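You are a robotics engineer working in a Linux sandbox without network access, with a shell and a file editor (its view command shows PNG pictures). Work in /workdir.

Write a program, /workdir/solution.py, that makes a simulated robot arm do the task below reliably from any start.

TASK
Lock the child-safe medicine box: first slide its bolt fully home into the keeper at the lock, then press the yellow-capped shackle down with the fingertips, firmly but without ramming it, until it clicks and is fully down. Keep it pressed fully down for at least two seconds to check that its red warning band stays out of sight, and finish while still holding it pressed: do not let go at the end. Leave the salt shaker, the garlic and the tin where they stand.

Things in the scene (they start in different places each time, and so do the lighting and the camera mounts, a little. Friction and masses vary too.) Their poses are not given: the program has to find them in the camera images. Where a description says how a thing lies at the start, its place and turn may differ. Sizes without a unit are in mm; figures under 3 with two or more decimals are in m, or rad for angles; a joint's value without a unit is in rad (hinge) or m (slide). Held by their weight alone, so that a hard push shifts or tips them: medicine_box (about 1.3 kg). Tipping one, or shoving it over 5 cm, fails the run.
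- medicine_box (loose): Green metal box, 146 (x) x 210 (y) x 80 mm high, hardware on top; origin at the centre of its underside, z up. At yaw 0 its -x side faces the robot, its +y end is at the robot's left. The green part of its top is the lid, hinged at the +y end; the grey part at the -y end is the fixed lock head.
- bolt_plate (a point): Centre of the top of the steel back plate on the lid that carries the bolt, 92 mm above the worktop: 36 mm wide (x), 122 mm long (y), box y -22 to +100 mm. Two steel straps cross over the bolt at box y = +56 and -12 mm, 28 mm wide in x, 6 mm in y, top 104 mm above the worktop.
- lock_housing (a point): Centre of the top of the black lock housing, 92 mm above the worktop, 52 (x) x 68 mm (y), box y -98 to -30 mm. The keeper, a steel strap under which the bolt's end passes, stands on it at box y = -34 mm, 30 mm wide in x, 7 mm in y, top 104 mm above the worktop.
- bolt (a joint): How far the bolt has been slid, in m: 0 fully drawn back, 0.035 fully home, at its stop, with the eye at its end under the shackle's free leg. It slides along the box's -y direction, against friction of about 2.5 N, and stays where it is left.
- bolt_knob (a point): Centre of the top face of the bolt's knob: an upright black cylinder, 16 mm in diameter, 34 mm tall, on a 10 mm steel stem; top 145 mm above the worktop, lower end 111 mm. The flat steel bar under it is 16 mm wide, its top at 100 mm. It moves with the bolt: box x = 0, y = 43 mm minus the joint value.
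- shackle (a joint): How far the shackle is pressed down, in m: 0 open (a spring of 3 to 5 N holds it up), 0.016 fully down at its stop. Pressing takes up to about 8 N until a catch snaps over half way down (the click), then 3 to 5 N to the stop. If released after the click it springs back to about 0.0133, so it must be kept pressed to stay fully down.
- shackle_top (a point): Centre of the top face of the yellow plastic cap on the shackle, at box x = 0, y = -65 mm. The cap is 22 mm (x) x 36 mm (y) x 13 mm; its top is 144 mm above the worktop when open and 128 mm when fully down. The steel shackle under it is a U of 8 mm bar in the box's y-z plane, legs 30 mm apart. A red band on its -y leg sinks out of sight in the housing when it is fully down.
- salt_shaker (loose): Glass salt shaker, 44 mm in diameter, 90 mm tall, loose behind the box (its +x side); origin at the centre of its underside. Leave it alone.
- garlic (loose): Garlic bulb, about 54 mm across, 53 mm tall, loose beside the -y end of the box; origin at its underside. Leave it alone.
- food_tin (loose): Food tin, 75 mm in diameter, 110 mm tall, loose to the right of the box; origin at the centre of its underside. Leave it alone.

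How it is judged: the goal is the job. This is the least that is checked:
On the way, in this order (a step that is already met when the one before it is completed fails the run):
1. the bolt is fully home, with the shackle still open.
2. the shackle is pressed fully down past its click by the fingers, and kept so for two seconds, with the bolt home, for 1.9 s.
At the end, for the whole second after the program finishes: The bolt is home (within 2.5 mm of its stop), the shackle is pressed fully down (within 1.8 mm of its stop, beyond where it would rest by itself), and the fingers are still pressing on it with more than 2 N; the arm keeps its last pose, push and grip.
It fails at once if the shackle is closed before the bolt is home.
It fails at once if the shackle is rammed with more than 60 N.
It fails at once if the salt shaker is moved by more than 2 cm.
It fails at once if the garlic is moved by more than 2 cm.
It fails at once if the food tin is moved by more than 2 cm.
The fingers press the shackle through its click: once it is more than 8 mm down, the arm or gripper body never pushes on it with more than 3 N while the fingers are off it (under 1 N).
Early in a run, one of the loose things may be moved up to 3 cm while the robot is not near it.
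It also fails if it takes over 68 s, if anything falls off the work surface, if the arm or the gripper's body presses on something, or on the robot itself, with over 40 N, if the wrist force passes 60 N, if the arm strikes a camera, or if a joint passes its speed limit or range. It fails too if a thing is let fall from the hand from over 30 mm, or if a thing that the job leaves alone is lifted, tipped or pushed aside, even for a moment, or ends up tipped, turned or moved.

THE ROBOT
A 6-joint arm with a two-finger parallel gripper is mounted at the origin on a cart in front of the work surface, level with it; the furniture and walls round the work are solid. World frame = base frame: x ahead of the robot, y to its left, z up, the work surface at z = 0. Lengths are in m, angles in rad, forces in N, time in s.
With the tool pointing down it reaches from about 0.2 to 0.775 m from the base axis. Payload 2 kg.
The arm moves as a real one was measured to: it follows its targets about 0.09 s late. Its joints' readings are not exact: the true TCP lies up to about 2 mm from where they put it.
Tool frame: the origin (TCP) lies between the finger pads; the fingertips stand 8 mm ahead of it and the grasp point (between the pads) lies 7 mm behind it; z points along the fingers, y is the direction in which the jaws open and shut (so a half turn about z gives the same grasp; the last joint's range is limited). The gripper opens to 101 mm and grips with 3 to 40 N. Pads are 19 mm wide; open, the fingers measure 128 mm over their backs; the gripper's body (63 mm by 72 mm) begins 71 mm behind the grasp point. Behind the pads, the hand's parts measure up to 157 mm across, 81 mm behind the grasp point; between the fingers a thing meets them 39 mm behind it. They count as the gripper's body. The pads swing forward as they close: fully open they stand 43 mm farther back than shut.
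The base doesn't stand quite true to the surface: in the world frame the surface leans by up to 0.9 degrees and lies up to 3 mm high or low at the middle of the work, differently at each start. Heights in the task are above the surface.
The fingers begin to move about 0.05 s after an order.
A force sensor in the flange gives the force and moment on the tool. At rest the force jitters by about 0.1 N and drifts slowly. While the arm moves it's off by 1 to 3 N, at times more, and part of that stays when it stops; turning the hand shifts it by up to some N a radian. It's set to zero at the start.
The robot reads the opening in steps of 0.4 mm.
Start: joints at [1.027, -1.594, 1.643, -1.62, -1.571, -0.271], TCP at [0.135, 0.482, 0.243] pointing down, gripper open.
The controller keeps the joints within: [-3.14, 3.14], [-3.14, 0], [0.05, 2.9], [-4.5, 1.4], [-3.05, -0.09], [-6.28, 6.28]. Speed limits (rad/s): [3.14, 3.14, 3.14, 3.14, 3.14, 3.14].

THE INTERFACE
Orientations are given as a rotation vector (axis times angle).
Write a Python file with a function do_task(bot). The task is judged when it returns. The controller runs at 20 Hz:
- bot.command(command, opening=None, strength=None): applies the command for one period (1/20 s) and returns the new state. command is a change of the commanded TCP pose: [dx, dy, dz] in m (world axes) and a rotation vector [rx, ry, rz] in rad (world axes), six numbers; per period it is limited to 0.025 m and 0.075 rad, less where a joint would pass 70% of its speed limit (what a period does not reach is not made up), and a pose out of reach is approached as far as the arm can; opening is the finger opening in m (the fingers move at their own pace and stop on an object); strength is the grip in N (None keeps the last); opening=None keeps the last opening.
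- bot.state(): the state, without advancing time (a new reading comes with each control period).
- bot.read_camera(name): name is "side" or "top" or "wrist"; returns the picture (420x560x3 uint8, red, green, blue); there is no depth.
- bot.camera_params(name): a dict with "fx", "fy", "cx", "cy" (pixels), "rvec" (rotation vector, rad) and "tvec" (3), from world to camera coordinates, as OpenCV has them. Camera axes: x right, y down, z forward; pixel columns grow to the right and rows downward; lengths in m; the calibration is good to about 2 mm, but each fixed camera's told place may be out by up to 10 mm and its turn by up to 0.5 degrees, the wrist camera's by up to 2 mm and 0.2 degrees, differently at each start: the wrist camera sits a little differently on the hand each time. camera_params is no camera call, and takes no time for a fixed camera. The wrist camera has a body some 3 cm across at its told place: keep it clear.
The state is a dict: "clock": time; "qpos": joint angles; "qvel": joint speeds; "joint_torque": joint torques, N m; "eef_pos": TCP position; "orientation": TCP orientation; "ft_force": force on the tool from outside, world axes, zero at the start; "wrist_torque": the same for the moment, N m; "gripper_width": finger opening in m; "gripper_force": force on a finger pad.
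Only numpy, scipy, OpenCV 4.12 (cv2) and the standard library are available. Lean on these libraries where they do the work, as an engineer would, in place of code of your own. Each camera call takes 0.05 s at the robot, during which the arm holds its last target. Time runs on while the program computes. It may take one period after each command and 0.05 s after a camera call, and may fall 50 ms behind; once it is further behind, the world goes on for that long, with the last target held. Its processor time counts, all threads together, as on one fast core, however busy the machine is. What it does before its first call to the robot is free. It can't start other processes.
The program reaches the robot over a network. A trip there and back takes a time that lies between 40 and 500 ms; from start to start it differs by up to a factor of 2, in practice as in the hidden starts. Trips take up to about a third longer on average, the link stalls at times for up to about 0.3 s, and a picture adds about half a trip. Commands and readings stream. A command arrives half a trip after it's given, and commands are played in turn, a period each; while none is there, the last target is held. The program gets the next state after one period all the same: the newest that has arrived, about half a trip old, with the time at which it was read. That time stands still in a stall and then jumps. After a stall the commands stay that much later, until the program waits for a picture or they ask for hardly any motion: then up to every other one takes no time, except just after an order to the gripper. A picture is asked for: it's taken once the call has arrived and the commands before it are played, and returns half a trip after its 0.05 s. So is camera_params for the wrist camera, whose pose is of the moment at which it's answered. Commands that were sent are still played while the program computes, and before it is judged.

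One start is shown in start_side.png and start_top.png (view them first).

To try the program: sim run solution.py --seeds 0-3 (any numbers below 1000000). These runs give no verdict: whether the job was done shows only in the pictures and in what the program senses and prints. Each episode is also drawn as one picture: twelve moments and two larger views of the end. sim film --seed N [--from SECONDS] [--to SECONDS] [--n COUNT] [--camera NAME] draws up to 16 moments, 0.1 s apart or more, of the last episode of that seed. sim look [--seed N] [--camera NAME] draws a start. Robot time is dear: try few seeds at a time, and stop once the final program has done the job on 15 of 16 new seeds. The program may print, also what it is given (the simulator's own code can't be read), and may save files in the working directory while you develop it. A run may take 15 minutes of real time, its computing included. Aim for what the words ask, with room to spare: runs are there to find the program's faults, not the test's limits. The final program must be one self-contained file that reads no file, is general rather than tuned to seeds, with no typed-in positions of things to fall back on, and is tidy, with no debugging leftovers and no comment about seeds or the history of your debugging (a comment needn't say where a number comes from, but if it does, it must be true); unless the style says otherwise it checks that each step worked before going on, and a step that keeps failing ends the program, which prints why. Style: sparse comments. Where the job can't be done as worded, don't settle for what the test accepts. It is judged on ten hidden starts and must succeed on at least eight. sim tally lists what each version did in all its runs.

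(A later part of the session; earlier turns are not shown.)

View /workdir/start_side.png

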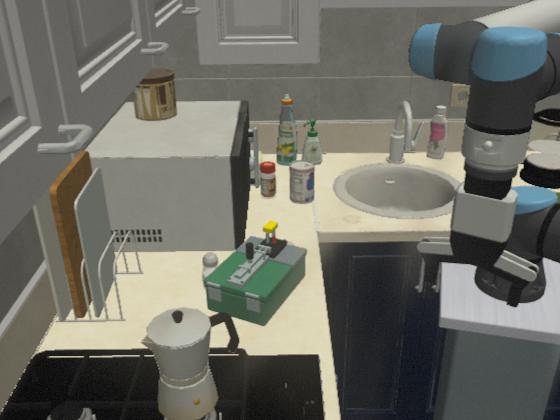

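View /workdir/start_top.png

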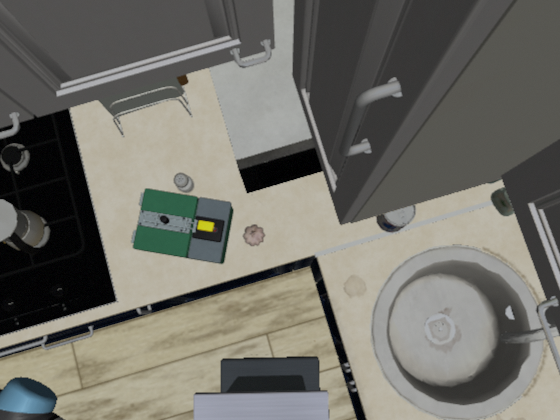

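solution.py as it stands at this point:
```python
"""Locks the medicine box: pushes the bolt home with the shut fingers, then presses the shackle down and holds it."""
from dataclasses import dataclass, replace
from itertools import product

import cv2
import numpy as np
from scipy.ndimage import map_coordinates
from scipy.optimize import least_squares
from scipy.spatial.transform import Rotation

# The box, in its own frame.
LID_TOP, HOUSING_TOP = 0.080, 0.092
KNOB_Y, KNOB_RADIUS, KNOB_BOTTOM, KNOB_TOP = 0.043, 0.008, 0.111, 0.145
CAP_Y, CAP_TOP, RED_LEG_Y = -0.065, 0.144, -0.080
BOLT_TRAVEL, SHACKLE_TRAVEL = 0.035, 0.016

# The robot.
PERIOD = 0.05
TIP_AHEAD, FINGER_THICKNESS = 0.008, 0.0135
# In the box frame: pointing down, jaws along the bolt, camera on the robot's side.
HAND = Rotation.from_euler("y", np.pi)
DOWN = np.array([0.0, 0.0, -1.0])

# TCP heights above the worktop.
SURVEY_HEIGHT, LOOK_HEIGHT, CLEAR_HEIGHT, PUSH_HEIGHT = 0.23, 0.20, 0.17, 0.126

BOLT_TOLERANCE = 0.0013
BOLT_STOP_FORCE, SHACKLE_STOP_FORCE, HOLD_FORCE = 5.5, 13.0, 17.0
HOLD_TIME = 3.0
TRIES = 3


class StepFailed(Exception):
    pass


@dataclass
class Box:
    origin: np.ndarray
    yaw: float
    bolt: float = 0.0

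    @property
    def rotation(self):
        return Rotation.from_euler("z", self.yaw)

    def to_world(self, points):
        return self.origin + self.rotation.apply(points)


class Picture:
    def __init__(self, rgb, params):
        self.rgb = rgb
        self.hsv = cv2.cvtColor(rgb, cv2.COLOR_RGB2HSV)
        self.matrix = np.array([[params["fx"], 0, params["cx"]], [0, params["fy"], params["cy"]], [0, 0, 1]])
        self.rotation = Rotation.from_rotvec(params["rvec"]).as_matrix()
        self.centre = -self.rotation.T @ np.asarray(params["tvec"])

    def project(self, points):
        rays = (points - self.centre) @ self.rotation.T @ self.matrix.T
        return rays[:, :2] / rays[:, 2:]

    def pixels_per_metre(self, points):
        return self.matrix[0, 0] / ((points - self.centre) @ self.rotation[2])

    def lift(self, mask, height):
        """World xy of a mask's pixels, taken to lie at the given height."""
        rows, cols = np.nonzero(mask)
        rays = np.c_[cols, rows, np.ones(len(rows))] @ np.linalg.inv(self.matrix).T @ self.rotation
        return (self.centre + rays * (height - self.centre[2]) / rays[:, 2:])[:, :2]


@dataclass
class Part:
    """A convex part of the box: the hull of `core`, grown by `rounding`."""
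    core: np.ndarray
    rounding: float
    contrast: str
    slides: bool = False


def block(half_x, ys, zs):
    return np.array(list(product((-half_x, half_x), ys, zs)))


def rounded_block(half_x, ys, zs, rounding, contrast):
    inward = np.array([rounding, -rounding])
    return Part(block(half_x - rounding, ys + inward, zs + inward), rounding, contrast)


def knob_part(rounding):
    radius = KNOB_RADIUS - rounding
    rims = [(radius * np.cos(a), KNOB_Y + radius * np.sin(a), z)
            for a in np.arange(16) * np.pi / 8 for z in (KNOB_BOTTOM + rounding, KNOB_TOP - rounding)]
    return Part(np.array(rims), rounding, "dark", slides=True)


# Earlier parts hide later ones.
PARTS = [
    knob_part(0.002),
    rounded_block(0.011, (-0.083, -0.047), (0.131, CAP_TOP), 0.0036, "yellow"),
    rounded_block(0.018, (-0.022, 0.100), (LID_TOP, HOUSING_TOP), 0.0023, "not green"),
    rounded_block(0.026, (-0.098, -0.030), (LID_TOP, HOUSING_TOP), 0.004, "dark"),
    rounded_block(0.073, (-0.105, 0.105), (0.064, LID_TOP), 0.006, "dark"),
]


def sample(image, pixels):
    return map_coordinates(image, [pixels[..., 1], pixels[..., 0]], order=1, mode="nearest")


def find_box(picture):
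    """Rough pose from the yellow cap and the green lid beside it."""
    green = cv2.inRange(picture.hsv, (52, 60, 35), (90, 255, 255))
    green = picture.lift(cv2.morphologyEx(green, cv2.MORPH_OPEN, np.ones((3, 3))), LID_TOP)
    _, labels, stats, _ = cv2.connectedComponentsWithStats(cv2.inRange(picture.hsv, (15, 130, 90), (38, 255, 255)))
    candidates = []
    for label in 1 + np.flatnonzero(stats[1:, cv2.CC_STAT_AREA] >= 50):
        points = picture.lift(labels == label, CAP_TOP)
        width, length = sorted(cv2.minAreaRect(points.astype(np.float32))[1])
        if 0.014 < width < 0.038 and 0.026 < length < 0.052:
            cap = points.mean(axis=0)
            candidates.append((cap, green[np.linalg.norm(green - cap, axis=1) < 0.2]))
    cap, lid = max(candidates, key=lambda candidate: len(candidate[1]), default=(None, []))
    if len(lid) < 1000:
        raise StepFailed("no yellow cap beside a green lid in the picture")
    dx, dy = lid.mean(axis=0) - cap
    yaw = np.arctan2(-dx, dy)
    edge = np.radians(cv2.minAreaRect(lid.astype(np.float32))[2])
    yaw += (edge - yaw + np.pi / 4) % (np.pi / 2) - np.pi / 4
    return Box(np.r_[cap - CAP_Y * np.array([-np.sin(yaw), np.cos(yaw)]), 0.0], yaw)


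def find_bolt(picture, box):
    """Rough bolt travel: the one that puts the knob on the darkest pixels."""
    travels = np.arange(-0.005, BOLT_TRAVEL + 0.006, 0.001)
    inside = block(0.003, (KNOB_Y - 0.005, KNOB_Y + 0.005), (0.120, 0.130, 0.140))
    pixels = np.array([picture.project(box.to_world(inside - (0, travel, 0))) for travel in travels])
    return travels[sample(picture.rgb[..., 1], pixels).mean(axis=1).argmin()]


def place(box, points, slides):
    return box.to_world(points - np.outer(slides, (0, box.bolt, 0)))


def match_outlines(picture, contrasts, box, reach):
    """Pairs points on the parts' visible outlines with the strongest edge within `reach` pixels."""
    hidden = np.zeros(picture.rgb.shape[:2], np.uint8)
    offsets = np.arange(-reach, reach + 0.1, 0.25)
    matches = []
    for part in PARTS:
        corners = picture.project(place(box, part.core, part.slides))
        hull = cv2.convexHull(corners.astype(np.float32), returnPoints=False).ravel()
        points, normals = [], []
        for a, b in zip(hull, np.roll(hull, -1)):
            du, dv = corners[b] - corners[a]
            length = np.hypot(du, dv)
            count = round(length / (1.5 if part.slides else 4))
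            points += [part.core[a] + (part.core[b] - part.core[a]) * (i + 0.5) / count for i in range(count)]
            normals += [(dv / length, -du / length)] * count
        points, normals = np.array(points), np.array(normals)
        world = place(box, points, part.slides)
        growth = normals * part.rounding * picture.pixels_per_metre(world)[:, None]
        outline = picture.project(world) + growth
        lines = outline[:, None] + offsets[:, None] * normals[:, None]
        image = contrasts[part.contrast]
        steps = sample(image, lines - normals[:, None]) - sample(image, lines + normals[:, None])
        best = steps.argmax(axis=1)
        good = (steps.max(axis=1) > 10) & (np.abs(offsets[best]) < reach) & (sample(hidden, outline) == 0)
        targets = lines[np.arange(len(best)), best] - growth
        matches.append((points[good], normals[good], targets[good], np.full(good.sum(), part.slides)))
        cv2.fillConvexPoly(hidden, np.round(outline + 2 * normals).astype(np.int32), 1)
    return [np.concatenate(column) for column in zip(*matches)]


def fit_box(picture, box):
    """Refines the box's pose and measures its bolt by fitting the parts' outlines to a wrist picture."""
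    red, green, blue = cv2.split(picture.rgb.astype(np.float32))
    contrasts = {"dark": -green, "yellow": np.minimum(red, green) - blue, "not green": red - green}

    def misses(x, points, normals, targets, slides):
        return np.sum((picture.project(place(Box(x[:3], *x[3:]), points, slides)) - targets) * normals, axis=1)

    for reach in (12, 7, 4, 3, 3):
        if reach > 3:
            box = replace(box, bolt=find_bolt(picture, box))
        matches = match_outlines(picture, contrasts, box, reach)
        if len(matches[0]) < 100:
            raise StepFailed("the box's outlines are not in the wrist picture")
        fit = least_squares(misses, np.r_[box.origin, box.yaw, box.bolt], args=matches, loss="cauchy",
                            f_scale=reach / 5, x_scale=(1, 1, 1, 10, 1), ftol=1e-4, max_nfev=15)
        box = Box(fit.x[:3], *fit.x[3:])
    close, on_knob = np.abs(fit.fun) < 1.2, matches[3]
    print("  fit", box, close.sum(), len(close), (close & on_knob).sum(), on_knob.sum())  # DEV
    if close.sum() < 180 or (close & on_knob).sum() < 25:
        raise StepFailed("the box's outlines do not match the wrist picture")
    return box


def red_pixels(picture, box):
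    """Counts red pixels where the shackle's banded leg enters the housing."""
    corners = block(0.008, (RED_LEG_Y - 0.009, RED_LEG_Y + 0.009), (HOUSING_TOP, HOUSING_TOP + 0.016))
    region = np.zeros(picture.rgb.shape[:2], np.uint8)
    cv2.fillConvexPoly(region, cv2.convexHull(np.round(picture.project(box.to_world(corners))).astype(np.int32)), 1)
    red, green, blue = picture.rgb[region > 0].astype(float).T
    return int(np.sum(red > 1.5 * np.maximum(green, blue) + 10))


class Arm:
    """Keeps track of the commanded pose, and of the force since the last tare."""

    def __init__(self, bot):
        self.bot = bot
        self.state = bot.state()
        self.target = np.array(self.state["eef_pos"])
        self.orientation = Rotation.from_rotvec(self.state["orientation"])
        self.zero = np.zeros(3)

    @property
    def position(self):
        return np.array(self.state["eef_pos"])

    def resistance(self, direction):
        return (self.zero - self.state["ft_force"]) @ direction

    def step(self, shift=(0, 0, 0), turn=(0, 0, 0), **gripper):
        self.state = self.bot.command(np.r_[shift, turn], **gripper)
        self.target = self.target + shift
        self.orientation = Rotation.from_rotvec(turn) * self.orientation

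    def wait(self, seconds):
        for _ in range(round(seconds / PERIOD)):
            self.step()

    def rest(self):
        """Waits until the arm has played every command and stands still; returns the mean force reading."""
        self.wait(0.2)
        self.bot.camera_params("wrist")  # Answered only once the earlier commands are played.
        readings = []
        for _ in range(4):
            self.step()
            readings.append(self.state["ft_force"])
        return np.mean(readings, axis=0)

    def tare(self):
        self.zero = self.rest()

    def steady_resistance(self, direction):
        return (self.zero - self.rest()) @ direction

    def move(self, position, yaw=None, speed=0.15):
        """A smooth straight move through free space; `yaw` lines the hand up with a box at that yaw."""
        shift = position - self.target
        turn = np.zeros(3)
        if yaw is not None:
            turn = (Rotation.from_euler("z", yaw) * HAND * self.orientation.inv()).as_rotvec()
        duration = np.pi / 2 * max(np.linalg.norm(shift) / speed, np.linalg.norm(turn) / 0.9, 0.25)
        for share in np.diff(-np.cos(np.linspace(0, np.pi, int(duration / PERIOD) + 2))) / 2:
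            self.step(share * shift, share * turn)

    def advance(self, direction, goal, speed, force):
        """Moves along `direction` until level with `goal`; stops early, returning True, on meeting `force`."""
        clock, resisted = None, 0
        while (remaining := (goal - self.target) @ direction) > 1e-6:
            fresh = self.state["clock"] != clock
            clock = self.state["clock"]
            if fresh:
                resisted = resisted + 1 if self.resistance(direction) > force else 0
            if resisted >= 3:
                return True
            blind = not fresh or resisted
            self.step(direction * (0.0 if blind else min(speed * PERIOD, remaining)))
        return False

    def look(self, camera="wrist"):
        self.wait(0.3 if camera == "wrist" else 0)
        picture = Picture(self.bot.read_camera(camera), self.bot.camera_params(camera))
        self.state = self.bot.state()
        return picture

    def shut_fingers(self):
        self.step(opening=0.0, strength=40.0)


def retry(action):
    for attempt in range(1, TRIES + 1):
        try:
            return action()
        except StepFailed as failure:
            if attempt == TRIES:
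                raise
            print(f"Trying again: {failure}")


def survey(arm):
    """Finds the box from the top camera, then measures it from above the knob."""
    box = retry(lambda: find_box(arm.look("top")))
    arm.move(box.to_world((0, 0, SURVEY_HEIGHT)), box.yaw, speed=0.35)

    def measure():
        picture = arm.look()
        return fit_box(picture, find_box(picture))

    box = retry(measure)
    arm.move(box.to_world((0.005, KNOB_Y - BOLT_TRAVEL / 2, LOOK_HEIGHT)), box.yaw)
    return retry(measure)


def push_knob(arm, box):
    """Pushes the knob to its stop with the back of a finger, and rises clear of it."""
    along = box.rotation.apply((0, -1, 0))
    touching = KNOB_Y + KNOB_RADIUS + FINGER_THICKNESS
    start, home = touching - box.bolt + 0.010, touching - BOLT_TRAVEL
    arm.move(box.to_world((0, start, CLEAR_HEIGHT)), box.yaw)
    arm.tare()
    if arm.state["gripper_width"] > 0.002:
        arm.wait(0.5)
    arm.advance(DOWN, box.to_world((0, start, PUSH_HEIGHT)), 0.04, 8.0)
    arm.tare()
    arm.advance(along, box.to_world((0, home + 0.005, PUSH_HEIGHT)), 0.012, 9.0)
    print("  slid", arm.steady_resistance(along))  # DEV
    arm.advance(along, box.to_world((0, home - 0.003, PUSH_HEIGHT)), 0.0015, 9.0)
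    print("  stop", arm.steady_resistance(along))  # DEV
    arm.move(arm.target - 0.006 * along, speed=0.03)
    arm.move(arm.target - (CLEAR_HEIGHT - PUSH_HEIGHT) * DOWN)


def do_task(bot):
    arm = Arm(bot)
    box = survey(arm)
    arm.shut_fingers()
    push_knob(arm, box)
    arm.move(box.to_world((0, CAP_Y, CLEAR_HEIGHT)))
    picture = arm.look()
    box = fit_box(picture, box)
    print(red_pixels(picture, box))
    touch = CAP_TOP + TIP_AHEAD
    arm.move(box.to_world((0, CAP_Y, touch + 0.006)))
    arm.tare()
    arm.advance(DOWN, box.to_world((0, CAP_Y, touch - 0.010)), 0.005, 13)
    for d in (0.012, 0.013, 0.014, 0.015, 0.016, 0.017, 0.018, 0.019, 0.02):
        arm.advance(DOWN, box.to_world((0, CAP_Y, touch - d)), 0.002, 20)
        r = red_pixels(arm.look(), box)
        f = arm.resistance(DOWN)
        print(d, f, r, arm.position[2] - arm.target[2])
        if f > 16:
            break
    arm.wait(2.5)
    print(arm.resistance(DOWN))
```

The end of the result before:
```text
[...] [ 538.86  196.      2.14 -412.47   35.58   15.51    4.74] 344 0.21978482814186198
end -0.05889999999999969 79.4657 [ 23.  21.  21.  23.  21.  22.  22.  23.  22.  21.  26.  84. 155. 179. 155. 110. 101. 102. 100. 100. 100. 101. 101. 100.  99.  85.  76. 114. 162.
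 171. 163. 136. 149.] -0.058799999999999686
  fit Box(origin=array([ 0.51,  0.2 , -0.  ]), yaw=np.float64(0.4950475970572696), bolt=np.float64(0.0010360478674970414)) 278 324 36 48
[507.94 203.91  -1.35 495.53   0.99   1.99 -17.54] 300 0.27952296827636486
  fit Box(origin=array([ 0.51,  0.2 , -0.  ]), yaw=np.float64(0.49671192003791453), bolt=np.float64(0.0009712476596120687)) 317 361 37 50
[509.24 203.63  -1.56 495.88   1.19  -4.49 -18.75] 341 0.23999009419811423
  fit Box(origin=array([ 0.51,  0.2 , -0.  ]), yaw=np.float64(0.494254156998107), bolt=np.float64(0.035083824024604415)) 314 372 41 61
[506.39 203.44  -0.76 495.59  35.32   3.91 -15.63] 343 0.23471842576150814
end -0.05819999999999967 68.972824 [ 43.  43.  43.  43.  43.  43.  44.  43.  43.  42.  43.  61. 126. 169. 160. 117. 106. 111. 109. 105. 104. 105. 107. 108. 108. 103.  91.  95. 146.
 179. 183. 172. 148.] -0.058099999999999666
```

```bash
cd /workdir; cat > ed.py <<'E'
s=open('solution.py').read()
def rep(a,b):
    global s
    assert s.count(a)==1,a
    s=s.replace(a,b)
rep('''BOLT_TOLERANCE = 0.0013
BOLT_STOP_FORCE, SHACKLE_STOP_FORCE, HOLD_FORCE = 5.5, 13.0, 17.0
HOLD_TIME = 3.0
''','''BOLT_TOLERANCE = 0.0012
# How far past its expected place a stop is felt for.
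SEARCH_MARGIN = 0.006
BUMP_FORCE, BOLT_STOP_RISE = 8.0, 1.8
SHACKLE_STOP_FORCE, SHACKLE_JAM_FORCE = 10.0, 20.0
HOLD_FORCE, HOLD_FORCE_BAND, HOLD_TIME = 18.0, 5.0, 3.0
MAX_RED_PIXELS = 3
''')
rep('''TIP_AHEAD, FINGER_THICKNESS = 0.008, 0.0135
''','''TIP_AHEAD, FINGER_THICKNESS = 0.008, 0.0135
VERTICAL_STIFFNESS = 13000.0
''')
rep('''    bolt: float = 0.0

    @property
    def rotation(self):
        return Rotation.from_euler("z", self.yaw)
''','''    roll: float = 0.0
    pitch: float = 0.0
    bolt: float = 0.0

    @cached_property
    def rotation(self):
        return Rotation.from_euler("xyz", (self.roll, self.pitch, self.yaw))
''')
rep('from itertools','from functools import cached_property\nfrom itertools')
rep('@dataclass\nclass Box','@dataclass(frozen=True)\nclass Box')
rep('''        return np.sum((picture.project(place(Box(x[:3], *x[3:]), points, slides)) - targets) * normals, axis=1)
''','''        guess = Box(x[:3], *x[3:])
        gaps = np.sum((picture.project(place(guess, points, slides)) - targets) * normals, axis=1)
        return np.r_[gaps, guess.roll / 0.02, guess.pitch / 0.02]
''')
rep('''        fit = least_squares(misses, np.r_[box.origin, box.yaw, box.bolt], args=matches, loss="cauchy",
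                            f_scale=reach / 5, x_scale=(1, 1, 1, 10, 1), ftol=1e-4, max_nfev=15)
''','''        fit = least_squares(misses, np.r_[box.origin, box.yaw, box.roll, box.pitch, box.bolt], args=matches,
                            loss="cauchy", f_scale=reach / 5, x_scale="jac", ftol=1e-4, max_nfev=15)
''')
rep('np.abs(fit.fun) < 1.2','np.abs(fit.fun[:-2]) < 1.2')
s=s[:s.index('class Arm:')]+'''class Arm:
    """Keeps track of the commanded pose, and of the force since the last tare."""

    def __init__(self, bot):
        self.bot = bot
        self.state = bot.state()
        self.target = np.array(self.state["eef_pos"])
        self.orientation = Rotation.from_rotvec(self.state["orientation"])
        self.zero = np.zeros(3)

    def step(self, shift=(0, 0, 0), turn=(0, 0, 0), **gripper):
        self.state = self.bot.command(np.r_[shift, turn], **gripper)
        self.target = self.target + shift
        self.orientation = Rotation.from_rotvec(turn) * self.orientation

    def wait(self, seconds):
        for _ in range(round(seconds / PERIOD)):
            self.step()

    def rest(self):
        """Waits until the arm has played every command and stands still; returns the mean force reading."""
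        self.wait(0.25)
        self.bot.camera_params("wrist")  # Answered only once the earlier commands are played.
        readings = []
        for _ in range(4):
            self.step()
            readings.append(self.state["ft_force"])
        return np.mean(readings, axis=0)

    def tare(self):
        self.zero = self.rest()

    def resistance(self, direction):
        return (self.zero - self.rest()) @ direction

    def move(self, position, yaw=None, speed=0.15):
        """A smooth straight move; `yaw` lines the hand up with a box at that yaw."""
        shift = position - self.target
        turn = np.zeros(3)
        if yaw is not None:
            turn = (Rotation.from_euler("z", yaw) * HAND * self.orientation.inv()).as_rotvec()
        duration = np.pi / 2 * max(np.linalg.norm(shift) / speed, np.linalg.norm(turn) / 0.9, 0.25)
        for share in np.diff(-np.cos(np.linspace(0, np.pi, int(duration / PERIOD) + 2))) / 2:
            self.step(share * shift, share * turn)

    def rise_clear(self, box):
        self.move(np.r_[self.target[:2], box.origin[2] + CLEAR_HEIGHT])

    def advance(self, direction, goal, speed, force):
        """Moves along `direction` until level with `goal`; stops early, returning True, on meeting `force`.

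        It pauses while the readings stall, and while it confirms a high one."""
        clock, high_readings = None, 0
        while (remaining := (goal - self.target) @ direction) > 1e-6:
            fresh, clock = self.state["clock"] != clock, self.state["clock"]
            if fresh:
                high_readings = high_readings + 1 if (self.zero - self.state["ft_force"]) @ direction > force else 0
            if high_readings >= 3:
                return True
            self.step(direction * (min(speed * PERIOD, remaining) if fresh and not high_readings else 0.0))
        return False

    def shut_fingers(self):
        for _ in range(80):
            if self.state["gripper_width"] < 0.002:
                return
            self.step(opening=0.0, strength=25.0)
        raise StepFailed("the fingers do not shut")

    def look(self, camera="wrist"):
        self.wait(0.3 if camera == "wrist" else 0)
        picture = Picture(self.bot.read_camera(camera), self.bot.camera_params(camera))
        self.state = self.bot.state()
        return picture


def retry(action):
    for attempt in range(1, TRIES + 1):
        try:
            return action()
        except StepFailed as failure:
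            if attempt == TRIES:
                raise
            print(f"Trying again: {failure}")


def survey(arm):
    """Finds the box with the top camera, then measures it twice with the wrist camera, closing in on the knob."""
    def measure():
        picture = arm.look()
        return fit_box(picture, find_box(picture))

    box = retry(lambda: find_box(arm.look("top")))
    arm.move(box.to_world((0, 0, SURVEY_HEIGHT)), box.yaw, speed=0.35)
    box = retry(measure)
    arm.move(box.to_world((0.005, KNOB_Y - BOLT_TRAVEL / 2, LOOK_HEIGHT)), box.yaw)
    return retry(measure)


def push_knob(arm, box):
    """Pushes the knob with the back of a finger until the force rises above the bolt's friction, then rises clear."""
    along = box.rotation.apply((0, -1, 0))
    touching = KNOB_Y + KNOB_RADIUS + FINGER_THICKNESS
    start, home = touching - box.bolt + 0.010, touching - BOLT_TRAVEL
    arm.move(box.to_world((0, start, CLEAR_HEIGHT)), box.yaw)
    arm.tare()
    if arm.advance(DOWN, box.to_world((0, start, PUSH_HEIGHT)), 0.03, BUMP_FORCE):
        print("The fingers met something on the way down beside the knob.")
    else:
        arm.tare()
        arm.advance(along, box.to_world((0, home + 0.004, PUSH_HEIGHT)), 0.015, BUMP_FORCE)
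        friction = np.clip(arm.resistance(along), 2.5, 5.0)
        felt = arm.advance(along, box.to_world((0, home - SEARCH_MARGIN, PUSH_HEIGHT)), 0.0012,
                           friction + BOLT_STOP_RISE)
        print(f"Bolt's stop {'felt' if felt else 'not felt'}: pushing with {arm.resistance(along):.1f} N.")
        print("  friction", friction, "y", box.rotation.inv().apply(arm.state["eef_pos"] - box.origin)[1] - home)  # DEV
        arm.move(arm.target - 0.006 * along, speed=0.03)
    arm.rise_clear(box)


def slide_bolt_home(arm, box):
    """Ends above the cap, with the bolt seen to be home; returns the box as measured from there."""
    for _ in range(TRIES):
        push_knob(arm, box)
        arm.move(box.to_world((0, CAP_Y, CLEAR_HEIGHT)))
        box = retry(lambda: fit_box(arm.look(), box))
        print(f"Bolt seen at {1000 * box.bolt:.1f} of {1000 * BOLT_TRAVEL:.0f} mm.")
        if box.bolt > BOLT_TRAVEL - BOLT_TOLERANCE:
            return box
    raise StepFailed("the bolt does not go home, so the shackle is left open")


def press_through_click(arm, box):
    touching = CAP_TOP + TIP_AHEAD
    arm.move(box.to_world((0, CAP_Y, touching + SEARCH_MARGIN)), box.yaw)
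    arm.tare()
    if arm.advance(DOWN, box.to_world((0, CAP_Y, touching - SHACKLE_TRAVEL + 0.003)), 0.006, SHACKLE_JAM_FORCE):
        arm.rise_clear(box)
        raise StepFailed("the shackle jams on the way down")


def seat_shackle(arm, box):
    """Feels for the shackle's stop and trims the push on it to the holding force."""
    lowest = box.to_world((0, CAP_Y, CAP_TOP + TIP_AHEAD - SHACKLE_TRAVEL - SEARCH_MARGIN - 0.002))
    for _ in range(6):
        force = arm.resistance(DOWN)
        print("  seat", force, (arm.state["eef_pos"] - lowest)[2] - 0.008)  # DEV
        if abs(force - HOLD_FORCE) < HOLD_FORCE_BAND / 2:
            return
        if force > SHACKLE_STOP_FORCE:
            arm.move(arm.target + DOWN * (HOLD_FORCE - force) / VERTICAL_STIFFNESS)
        elif not arm.advance(DOWN, lowest, 0.0015, SHACKLE_STOP_FORCE):
            raise StepFailed("the shackle's stop is not felt")
    raise StepFailed("the push on the shackle does not settle")


def hold_shackle(arm, box):
    """Holds the shackle on its stop, watching the force and the red band."""
    seat_shackle(arm, box)
    since = arm.state["clock"]
    while True:
        red, force = red_pixels(arm.look(), box), arm.resistance(DOWN)
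        if red > MAX_RED_PIXELS:
            raise StepFailed(f"the red band shows ({red} pixels) under a push of {force:.1f} N")
        if abs(force - HOLD_FORCE) > HOLD_FORCE_BAND:
            raise StepFailed(f"the push on the shackle has drifted to {force:.1f} N")
        if (held := arm.state["clock"] - since) >= HOLD_TIME:
            print(f"Locked: held for {held:.1f} s with the red band out of sight, still pressing with {force:.1f} N.")
            return


def do_task(bot):
    arm = Arm(bot)
    try:
        box = survey(arm)
        arm.shut_fingers()
        box = slide_bolt_home(arm, box)
        retry(lambda: press_through_click(arm, box))
        retry(lambda: hold_shackle(arm, box))
    except StepFailed as failure:
        print(f"Stopped: {failure}")
'''
open('solution.py','w').write(s)
E
python3 ed.py; cat > t1.py <<'E'
import pickle,glob,cv2,numpy as np
from solution import *
np.set_printoptions(precision=4,suppress=True,linewidth=170)
log,shots=pickle.load(open(sorted(glob.glob('d/r_*'))[0],'rb'))
for i in range(5,21):
    b=find_box(Picture(cv2.imread('pics/look_%d.png'%i)[...,::-1].copy(),shots[0][1])); print(i-1,b.origin,round(np.degrees(b.yaw)))
for f in sorted(glob.glob('d/r_*')):
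    log,shots=pickle.load(open(f,'rb'))
    for j in (1,2,3):
        pic=Picture(shots[j][2],shots[j][1])
        if j<3: b=find_box(pic)
        b=fit_box(pic,b)
E
python3 t1.py | sed 's/np.float64//g'; cat solution.py wrap.txt > dev.py
```

```text
4 [0.5347 0.2473 0.    ] -38
5 [0.5448 0.2184 0.    ] -14
6 [0.5718 0.195  0.    ] -28
7 [0.5655 0.1798 0.    ] -27
8 [0.5294 0.1875 0.    ] -20
9 [0.54   0.0597 0.    ] 0
10 [0.5495 0.2039 0.    ] -31
11 [0.5383 0.1671 0.    ] -34
12 [0.5481 0.1885 0.    ] -41
13 [0.5616 0.1518 0.    ] -19
14 [0.5096 0.1379 0.    ] -1
15 [0.5577 0.1469 0.    ] -44
16 [0.5571 0.1831 0.    ] -10
17 [0.5857 0.1333 0.    ] -12
18 [0.5564 0.1939 0.    ] -44
19 [0.5321 0.2236 0.    ] -23
  fit Box(origin=array([0.5403, 0.1948, 0.0023]), yaw=(-0.4137262632019842), roll=(0.010776594972063845), pitch=(0.0017672969120533695), bolt=(0.007804134468080468)) 320 331 46 46
  fit Box(origin=array([0.5409, 0.1942, 0.0024]), yaw=(-0.4144184392770144), roll=(0.00665900083990961), pitch=(-0.0005420272988173915), bolt=(0.007844858813931788)) 344 362 50 50
  fit Box(origin=array([0.5389, 0.196 , 0.0023]), yaw=(-0.41238679035201603), roll=(0.016029300834960385), pitch=(0.003535604847639194), bolt=(0.03559540344663991)) 346 380 60 64
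  fit Box(origin=array([ 0.508 ,  0.2039, -0.0014]), yaw=(0.4952998323442576), roll=(0.001560222932195009), pitch=(-0.01789415512351082), bolt=(0.00099040731123827)) 297 316 48 48
  fit Box(origin=array([ 0.5092,  0.2037, -0.0015]), yaw=(0.4962505034300158), roll=(-0.003229057154161287), pitch=(-0.01854021462483236), bolt=(0.0010768223762428013)) 343 355 48 48
  fit Box(origin=array([ 0.5062,  0.2033, -0.0005]), yaw=(0.49614104262464676), roll=(0.0036425638755083404), pitch=(-0.013263753429493779), bolt=(0.03546575054597871)) 345 382 58 64
```

```bash
cd /workdir; sed -i 's/print("  fit", box, /print("  fit", box.origin, np.round([box.yaw, box.roll, box.pitch, box.bolt], 4), /' solution.py; cat solution.py wrap.txt > dev.py; sim run dev.py --seeds 9,15,17
```

```text
seed 9: ran (36.28 s, 0.1 s of it while the program computed)
  peaks (forces smoothed over 0.04 s; joint_speed as a share of its limit): {'wrist_N': 18.16, 'joint_speed': 0.47}
  printed:
      fit [ 0.5288  0.0744 -0.001 ] [ 0.0757 -0.0001  0.018   0.0085] 289 312 46 46
      fit [ 0.5294  0.0743 -0.0011] [ 0.0749 -0.0005  0.0175  0.0083] 327 338 50 50
    Bolt's stop felt: pushing with 6.0 N.
      friction 2.5 y -0.0002895511138338025
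      fit [ 0.5277  0.0751 -0.0001] [0.0762 0.0031 0.0124 0.0354] 363 375 59 62
    Bolt seen at 35.4 of 35 mm.
      seat 2.51569882355394 0.0031700163512056526
      seat 14.186664552740273 -0.0005762879447654343
      seat 17.513682072322155 -0.0006575827737577353
    Locked: held for 4.3 s with the red band out of sight, still pressing with 17.3 N.
    d/r_1799218459499.pkl
seed 15: ran (32.93 s, 0.1 s of it while the program computed)
  peaks (forces smoothed over 0.04 s; joint_speed as a share of its limit): {'wrist_N': 17.51, 'joint_speed': 0.45}
  printed:
      fit [0.5502 0.1471 0.0011] [-0.7207  0.0099  0.0053  0.0068] 310 325 48 48
      fit [0.5504 0.1465 0.0012] [-0.7203  0.0064  0.0038  0.007 ] 339 344 50 50
    Bolt's stop felt: pushing with 7.2 N.
      friction 3.2891451437011434 y 0.0016151180321488934
      fit [0.5497 0.1487 0.0008] [-0.7196  0.0156  0.0032  0.0352] 363 378 59 62
    Bolt seen at 35.2 of 35 mm.
      seat 0.528959211406677 0.0030370559085887774
      seat 16.621178930008703 -0.0008198594675252122
    Locked: held for 3.2 s with the red band out of sight, still pressing with 16.7 N.
    d/r_1799218443887.pkl
seed 17: ran (35.73 s, 0.16 s of it while the program computed)
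  peaks (forces smoothed over 0.04 s; joint_speed as a share of its limit): {'wrist_N': 17.98, 'joint_speed': 0.47}
  printed:
      fit [0.5682 0.1336 0.0048] [-0.1711  0.013  -0.0021  0.0029] 298 308 47 48
      fit [0.5688 0.1331 0.0047] [-0.1687  0.014  -0.0025  0.0027] 331 336 50 50
    Bolt's stop felt: pushing with 6.2 N.
      friction 2.5 y -0.0003622670757163389
      fit [0.567  0.1344 0.0051] [-0.1682  0.0223 -0.0021  0.0354] 354 378 58 64
    Bolt seen at 35.4 of 35 mm.
      seat 0.9857410257190775 0.0030732096796212208
      seat 14.615501922272152 -0.0009914605492325132
      seat 17.30671015380411 -0.0010855089661555226
    Locked: held for 3.0 s with the red band out of sight, still pressing with 17.2 N.
    d/r_1799218451379.pkl
seed 9 drawn, picture: /workdir/pics/film_9_9.png
seed 15 drawn, picture: /workdir/pics/film_9_15.png
seed 17 drawn, picture: /workdir/pics/film_9_17.png
3 run
```

View /workdir/pics/film_9_9.png

View /workdir/pics/film_9_17.png

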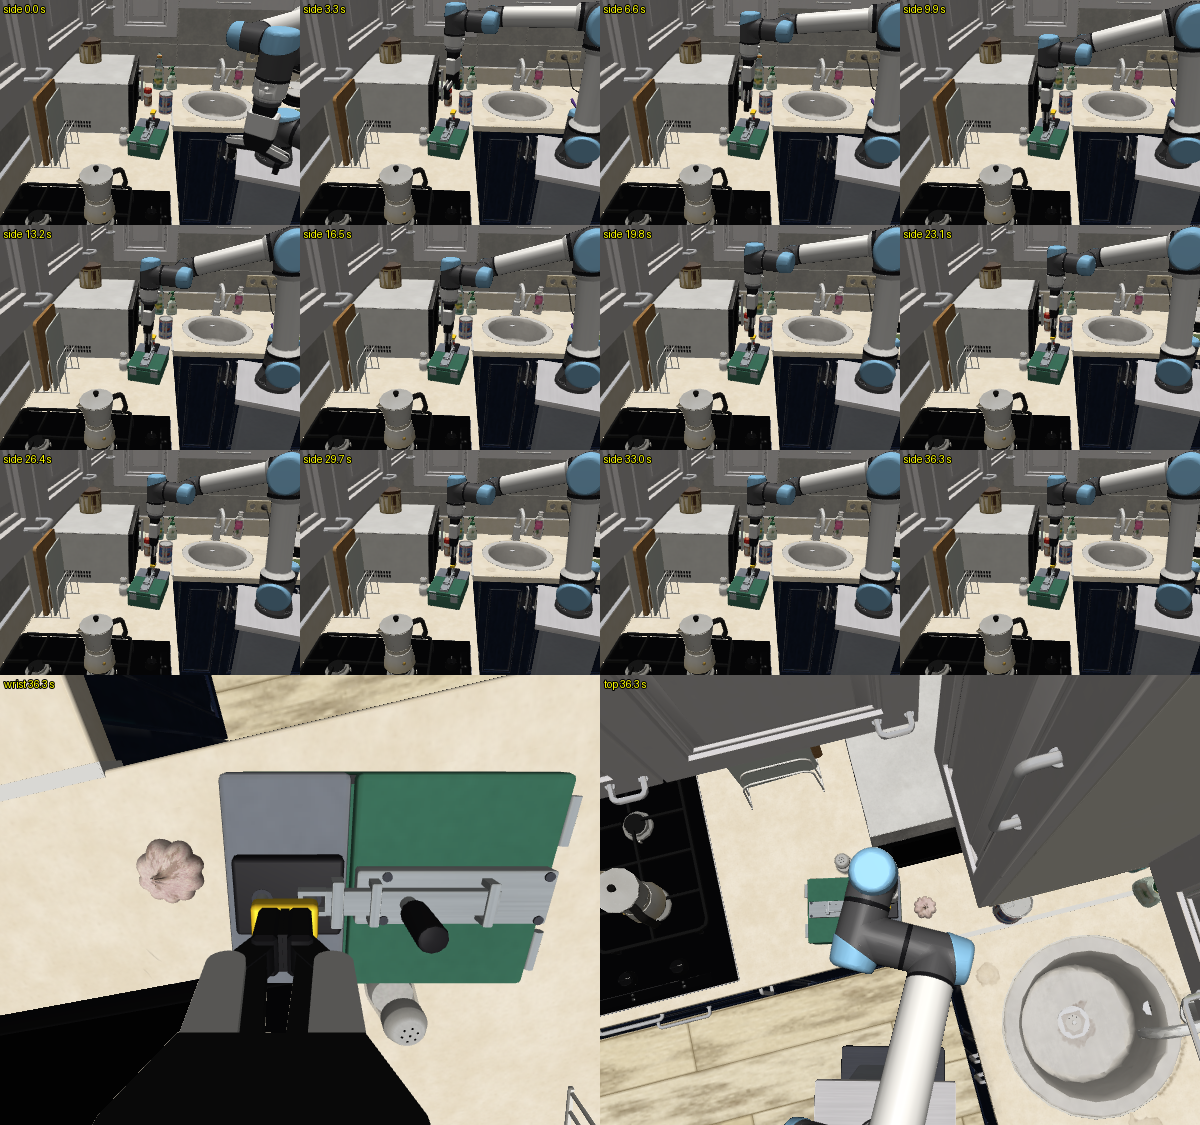

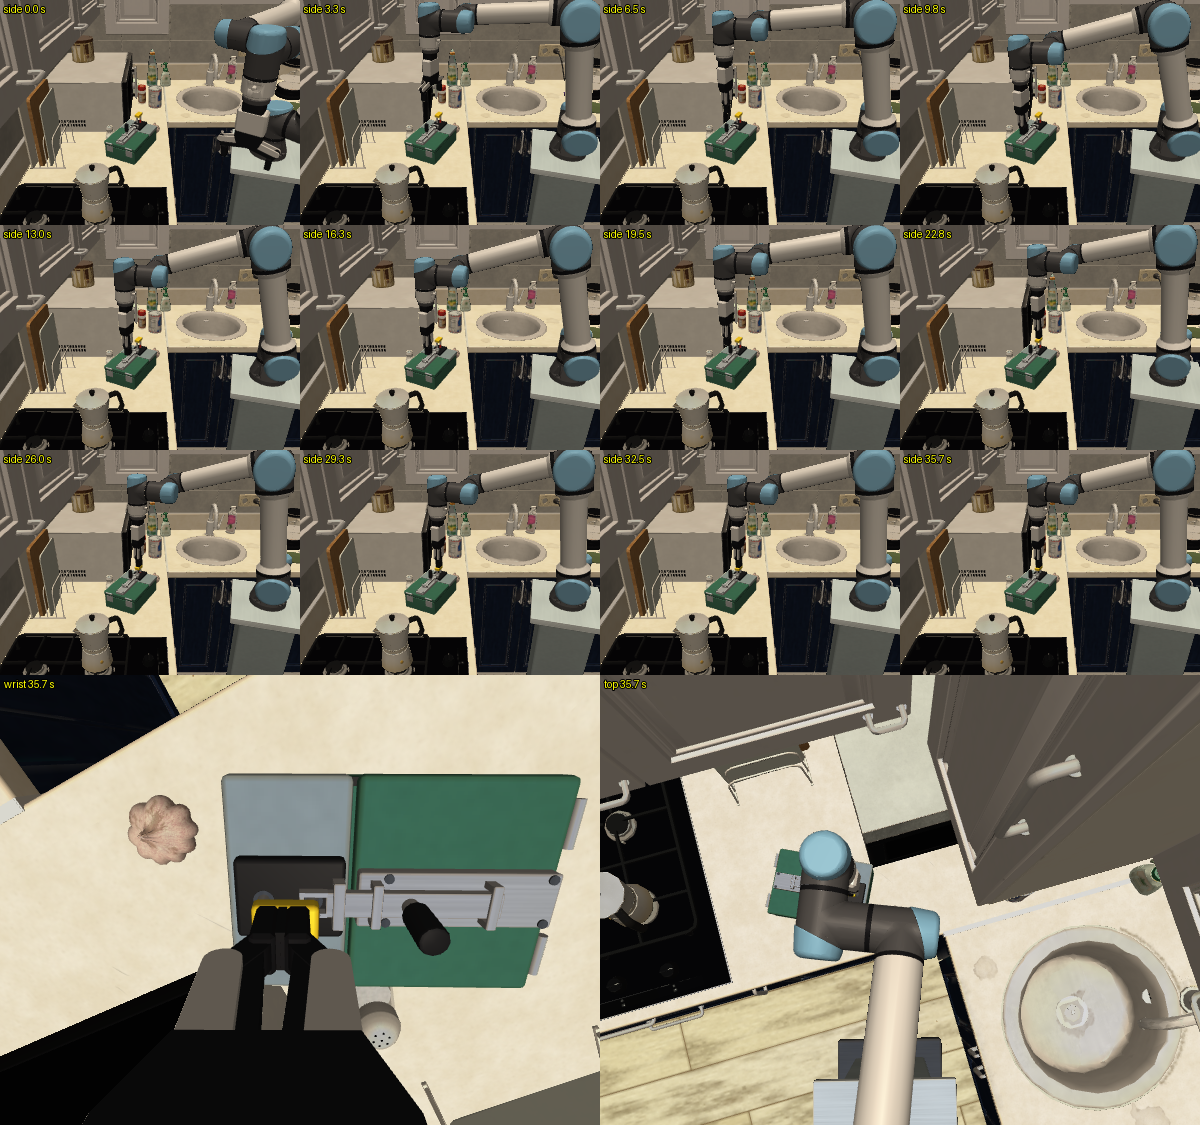

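```bash
cd /workdir; cat > ed2.py <<'E'
s=open('solution.py').read()
s=''.join(l for l in s.splitlines(True) if '# DEV' not in l)
def rep(a,b):
    global s
    assert s.count(a)==1,a
    s=s.replace(a,b)
rep('''then measures it twice with the wrist camera, closing in on the knob."""''','''again from above it in case it has moved, then measures it closely."""''')
rep('    box = retry(measure)\n','    box = retry(lambda: find_box(arm.look()))\n')
rep('''    lowest = box.to_world((0, CAP_Y, CAP_TOP + TIP_AHEAD - SHACKLE_TRAVEL - SEARCH_MARGIN - 0.002))
''','''    give = HOLD_FORCE / VERTICAL_STIFFNESS
    lowest = box.to_world((0, CAP_Y, CAP_TOP + TIP_AHEAD - SHACKLE_TRAVEL - SEARCH_MARGIN - give))
''')
open('solution.py','w').write(s)
E
python3 ed2.py; cat > t2.py <<'E'
import pickle,glob,cv2,numpy as np
from solution import *
np.set_printoptions(precision=2,suppress=True,linewidth=170)
rng=np.random.default_rng(0)
for f in sorted(glob.glob('d/r_*')):
    log,shots=pickle.load(open(f,'rb'))
    p2=Picture(shots[2][2],shots[2][1]); b2=fit_box(p2,find_box(p2)); b3=fit_box(Picture(shots[3][2],shots[3][1]),b2)
    E=[];reds=[]
    for k in range(14):
        g=rng.uniform(.55,1.3)*rng.uniform(.92,1.08,3); lift=rng.uniform(0,20)
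        def P(j): return Picture(np.clip(shots[j][2]*g+lift+rng.normal(0,3,(420,560,3)),0,255).astype('u1'),shots[j][1])
        try:
            find_box(P(0)); find_box(P(1)); p=P(2); a=fit_box(p,find_box(p))
            c=fit_box(P(3),replace(a,origin=a.origin+rng.uniform(-.004,.004,3),yaw=a.yaw+rng.uniform(-.03,.03)))
            E.append(np.r_[a.origin-b2.origin,a.bolt-b2.bolt,c.origin-b3.origin,c.bolt-b3.bolt]*1e3); reds.append((red_pixels(P(3),c),red_pixels(P(-1),c)))
        except StepFailed as e: print('fail',g,lift,e)
    print(abs(np.array(E)).max(0),np.min(reds,0)[0],np.max(reds,0)[1])
E
python3 t2.py
```

```text
[0.12 0.2  0.35 0.35 0.3  0.09 0.38 0.11] 60 0
[0.17 0.08 0.86 0.39 0.58 0.26 1.15 0.29] 47 1
fail [0.8  0.69 0.7 ] 7.915966823040157 no yellow cap beside a green lid in the picture
[0.08 0.55 0.51 0.5  0.14 0.23 0.64 0.2 ] 9 0
fail [0.85 0.78 0.85] 0.34701773924492807 no yellow cap beside a green lid in the picture
fail [0.98 0.91 0.96] 13.420367130288673 no yellow cap beside a green lid in the picture
[0.16 0.09 1.16 0.39 0.36 0.1  0.89 0.29] 74 0
[0.23 0.21 1.04 0.42 0.36 0.38 1.06 0.29] 0 0
```

```bash
cd /workdir; cat > t3.py <<'E'
import pickle,glob,cv2,numpy as np
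from solution import *
log,shots=pickle.load(open(sorted(glob.glob('d/r_*'))[0],'rb'))
pics=[Picture(cv2.imread('pics/look_%d.png'%i)[...,::-1].copy(),shots[0][1]) for i in range(5,21)]
for f in sorted(glob.glob('d/r_*')):
    log,shots=pickle.load(open(f,'rb')); pics+=[Picture(shots[j][2],shots[j][1]) for j in (0,1)]
for p in pics:
    b=find_box(p); o=[]
    for q in ((-.045,.04,.08),(.05,.07,.08),(0,-.065,.144),(-.05,-.06,.08),(-.1,0,0)):
        u,v=p.project(b.to_world([q]))[0].round().astype(int); o.append(np.median(p.hsv[v-1:v+2,u-1:u+2].reshape(-1,3),0).astype(int))
    print(*o)
E
python3 t3.py
```

```text
[ 75 124  83] [ 75 126  82] [ 30 215 187] [103  30 109] [ 22  30 169]
[ 78 132  91] [ 77 133  86] [ 31 191 190] [111  38  99] [ 23  24 168]
[ 75 106  82] [ 75 101  83] [ 31 177 174] [102  25 100] [ 21  32 160]
[ 76 124  72] [ 77 127  75] [ 30 195 186] [100  21  97] [ 21  36 170]
[ 79 132  83] [ 79 132  82] [ 31 192 196] [107  40 101] [ 23  21 173]
[ 78 129  80] [ 78 128  78] [ 30 198 188] [108  33 100] [ 21  30 171]
[72 97 94] [72 95 97] [ 26 198 202] [ 99  21 107] [ 23  41 186]
[ 78 128  80] [ 78 128  78] [ 26 231 196] [ 99  35 107] [ 21  38 179]
[ 75 123  84] [ 75 124  83] [ 30 204 186] [113  15 107] [ 20  41 169]
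[ 73 103  91] [ 73 100  92] [ 30 184 182] [ 97  21 107] [ 21  32 169]
[ 75 118  84] [ 74 118  84] [ 24 217 206] [100  26 118] [ 21  43 195]
[75 91 95] [75 90 96] [ 30 164 188] [95 28 99] [ 22  33 171]
[ 75 127  93] [ 75 127  92] [ 31 210 209] [106  25 114] [ 22  31 187]
[78 96 77] [78 92 77] [ 29 190 167] [102  42 108] [ 25  20 154]
[ 75 129  93] [ 74 127  90] [ 25 212 198] [100  30 108] [ 24  41 181]
[76 97 91] [76 90 93] [ 24 195 187] [ 93  25 104] [ 21  30 171]
[ 75 129  82] [ 75 129  81] [ 25 217 200] [ 95  26 118] [ 21  36 183]
[ 74 134  95] [ 75 132  95] [ 25 198 228] [ 92  28 146] [ 23  29 226]
[ 76 121  98] [ 76 122  97] [ 24 197 198] [107  18 113] [ 19  39 185]
[ 74 125 147] [ 73 124 137] [ 27 184 245] [ 90  11 164] [ 24  20 245]
[75 92 96] [75 90 96] [ 31 163 188] [95 28 99] [ 22  33 171]
[ 76 117 120] [ 75 107 122] [ 30 147 240] [ 92  28 126] [ 23  33 229]
[78 94 77] [78 89 77] [ 29 190 167] [101  40 108] [ 25  20 154]
[ 78 129 111] [ 79 129 109] [ 28 184 245] [ 97  44 172] [ 30  13 237]
[ 78 129  79] [ 79 128  78] [ 30 198 188] [108  33 100] [ 20  32 171]
[ 76 111 129] [ 75  96 131] [ 29 156 249] [106  25 158] [ 24  15 245]
```

```bash
cd /workdir; sed -i 's/(52, 60, 35), (90, 255, 255)/(50, 45, 30), (89, 255, 255)/; s/(15, 130, 90), (38, 255, 255)/(18, 100, 80), (40, 255, 255)/' solution.py; python3 t2.py; python3 t1.py | head -16 | awk '{printf "%s ",$NF}'; echo; sim run solution.py --seeds 100-103
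```

```text
[0.11 0.19 0.4  0.4  0.28 0.09 0.39 0.13] 60 0
[0.28 0.06 0.82 0.4  0.49 0.23 1.05 0.27] 47 1
[0.09 0.32 0.28 0.39 0.11 0.07 0.24 0.21] 9 0
fail [0.87 0.83 0.93] 19.5370293962323 no yellow cap beside a green lid in the picture
fail [0.62 0.59 0.62] 12.48218760054713 no yellow cap beside a green lid in the picture
[0.21 0.15 1.06 0.41 0.21 0.17 0.67 0.17] 68 1
[0.2  0.23 1.31 0.34 0.39 0.35 1.21 0.37] 0 0
-38 -14 -28 -28 -21 0 -31 -34 -41 -19 -2 -44 -10 -12 -44 -23 
seed 100: ran (34.38 s, 0.05 s of it while the program computed)
  peaks (forces smoothed over 0.04 s; joint_speed as a share of its limit): {'wrist_N': 16.01, 'joint_speed': 0.48}
  printed:
    Bolt's stop felt: pushing with 7.1 N.
    Bolt seen at 35.4 of 35 mm.
    Locked: held for 3.4 s with the red band out of sight, still pressing with 15.9 N.
seed 101: ran (36.33 s, 0.06 s of it while the program computed)
  peaks (forces smoothed over 0.04 s; joint_speed as a share of its limit): {'wrist_N': 19.24, 'joint_speed': 0.45}
  printed:
    Bolt's stop felt: pushing with 6.2 N.
    Bolt seen at 35.4 of 35 mm.
    Locked: held for 3.2 s with the red band out of sight, still pressing with 17.8 N.
seed 102: ran (32.96 s, 0.12 s of it while the program computed)
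  peaks (forces smoothed over 0.04 s; joint_speed as a share of its limit): {'wrist_N': 18.87, 'joint_speed': 0.46}
  printed:
    Bolt's stop felt: pushing with 6.9 N.
    Bolt seen at 35.4 of 35 mm.
    Locked: held for 3.2 s with the red band out of sight, still pressing with 17.6 N.
seed 103: ran (36.77 s, 0.07 s of it while the program computed)
  peaks (forces smoothed over 0.04 s; joint_speed as a share of its limit): {'wrist_N': 18.71, 'joint_speed': 0.42}
  printed:
    Bolt's stop felt: pushing with 6.9 N.
    Bolt seen at 35.6 of 35 mm.
    Locked: held for 4.2 s with the red band out of sight, still pressing with 17.4 N.
seed 100 drawn, picture: /workdir/pics/film_13_100.png
seed 101 drawn, picture: /workdir/pics/film_13_101.png
seed 102 drawn, picture: /workdir/pics/film_13_102.png
seed 103 drawn, picture: /workdir/pics/film_13_103.png
4 run
```

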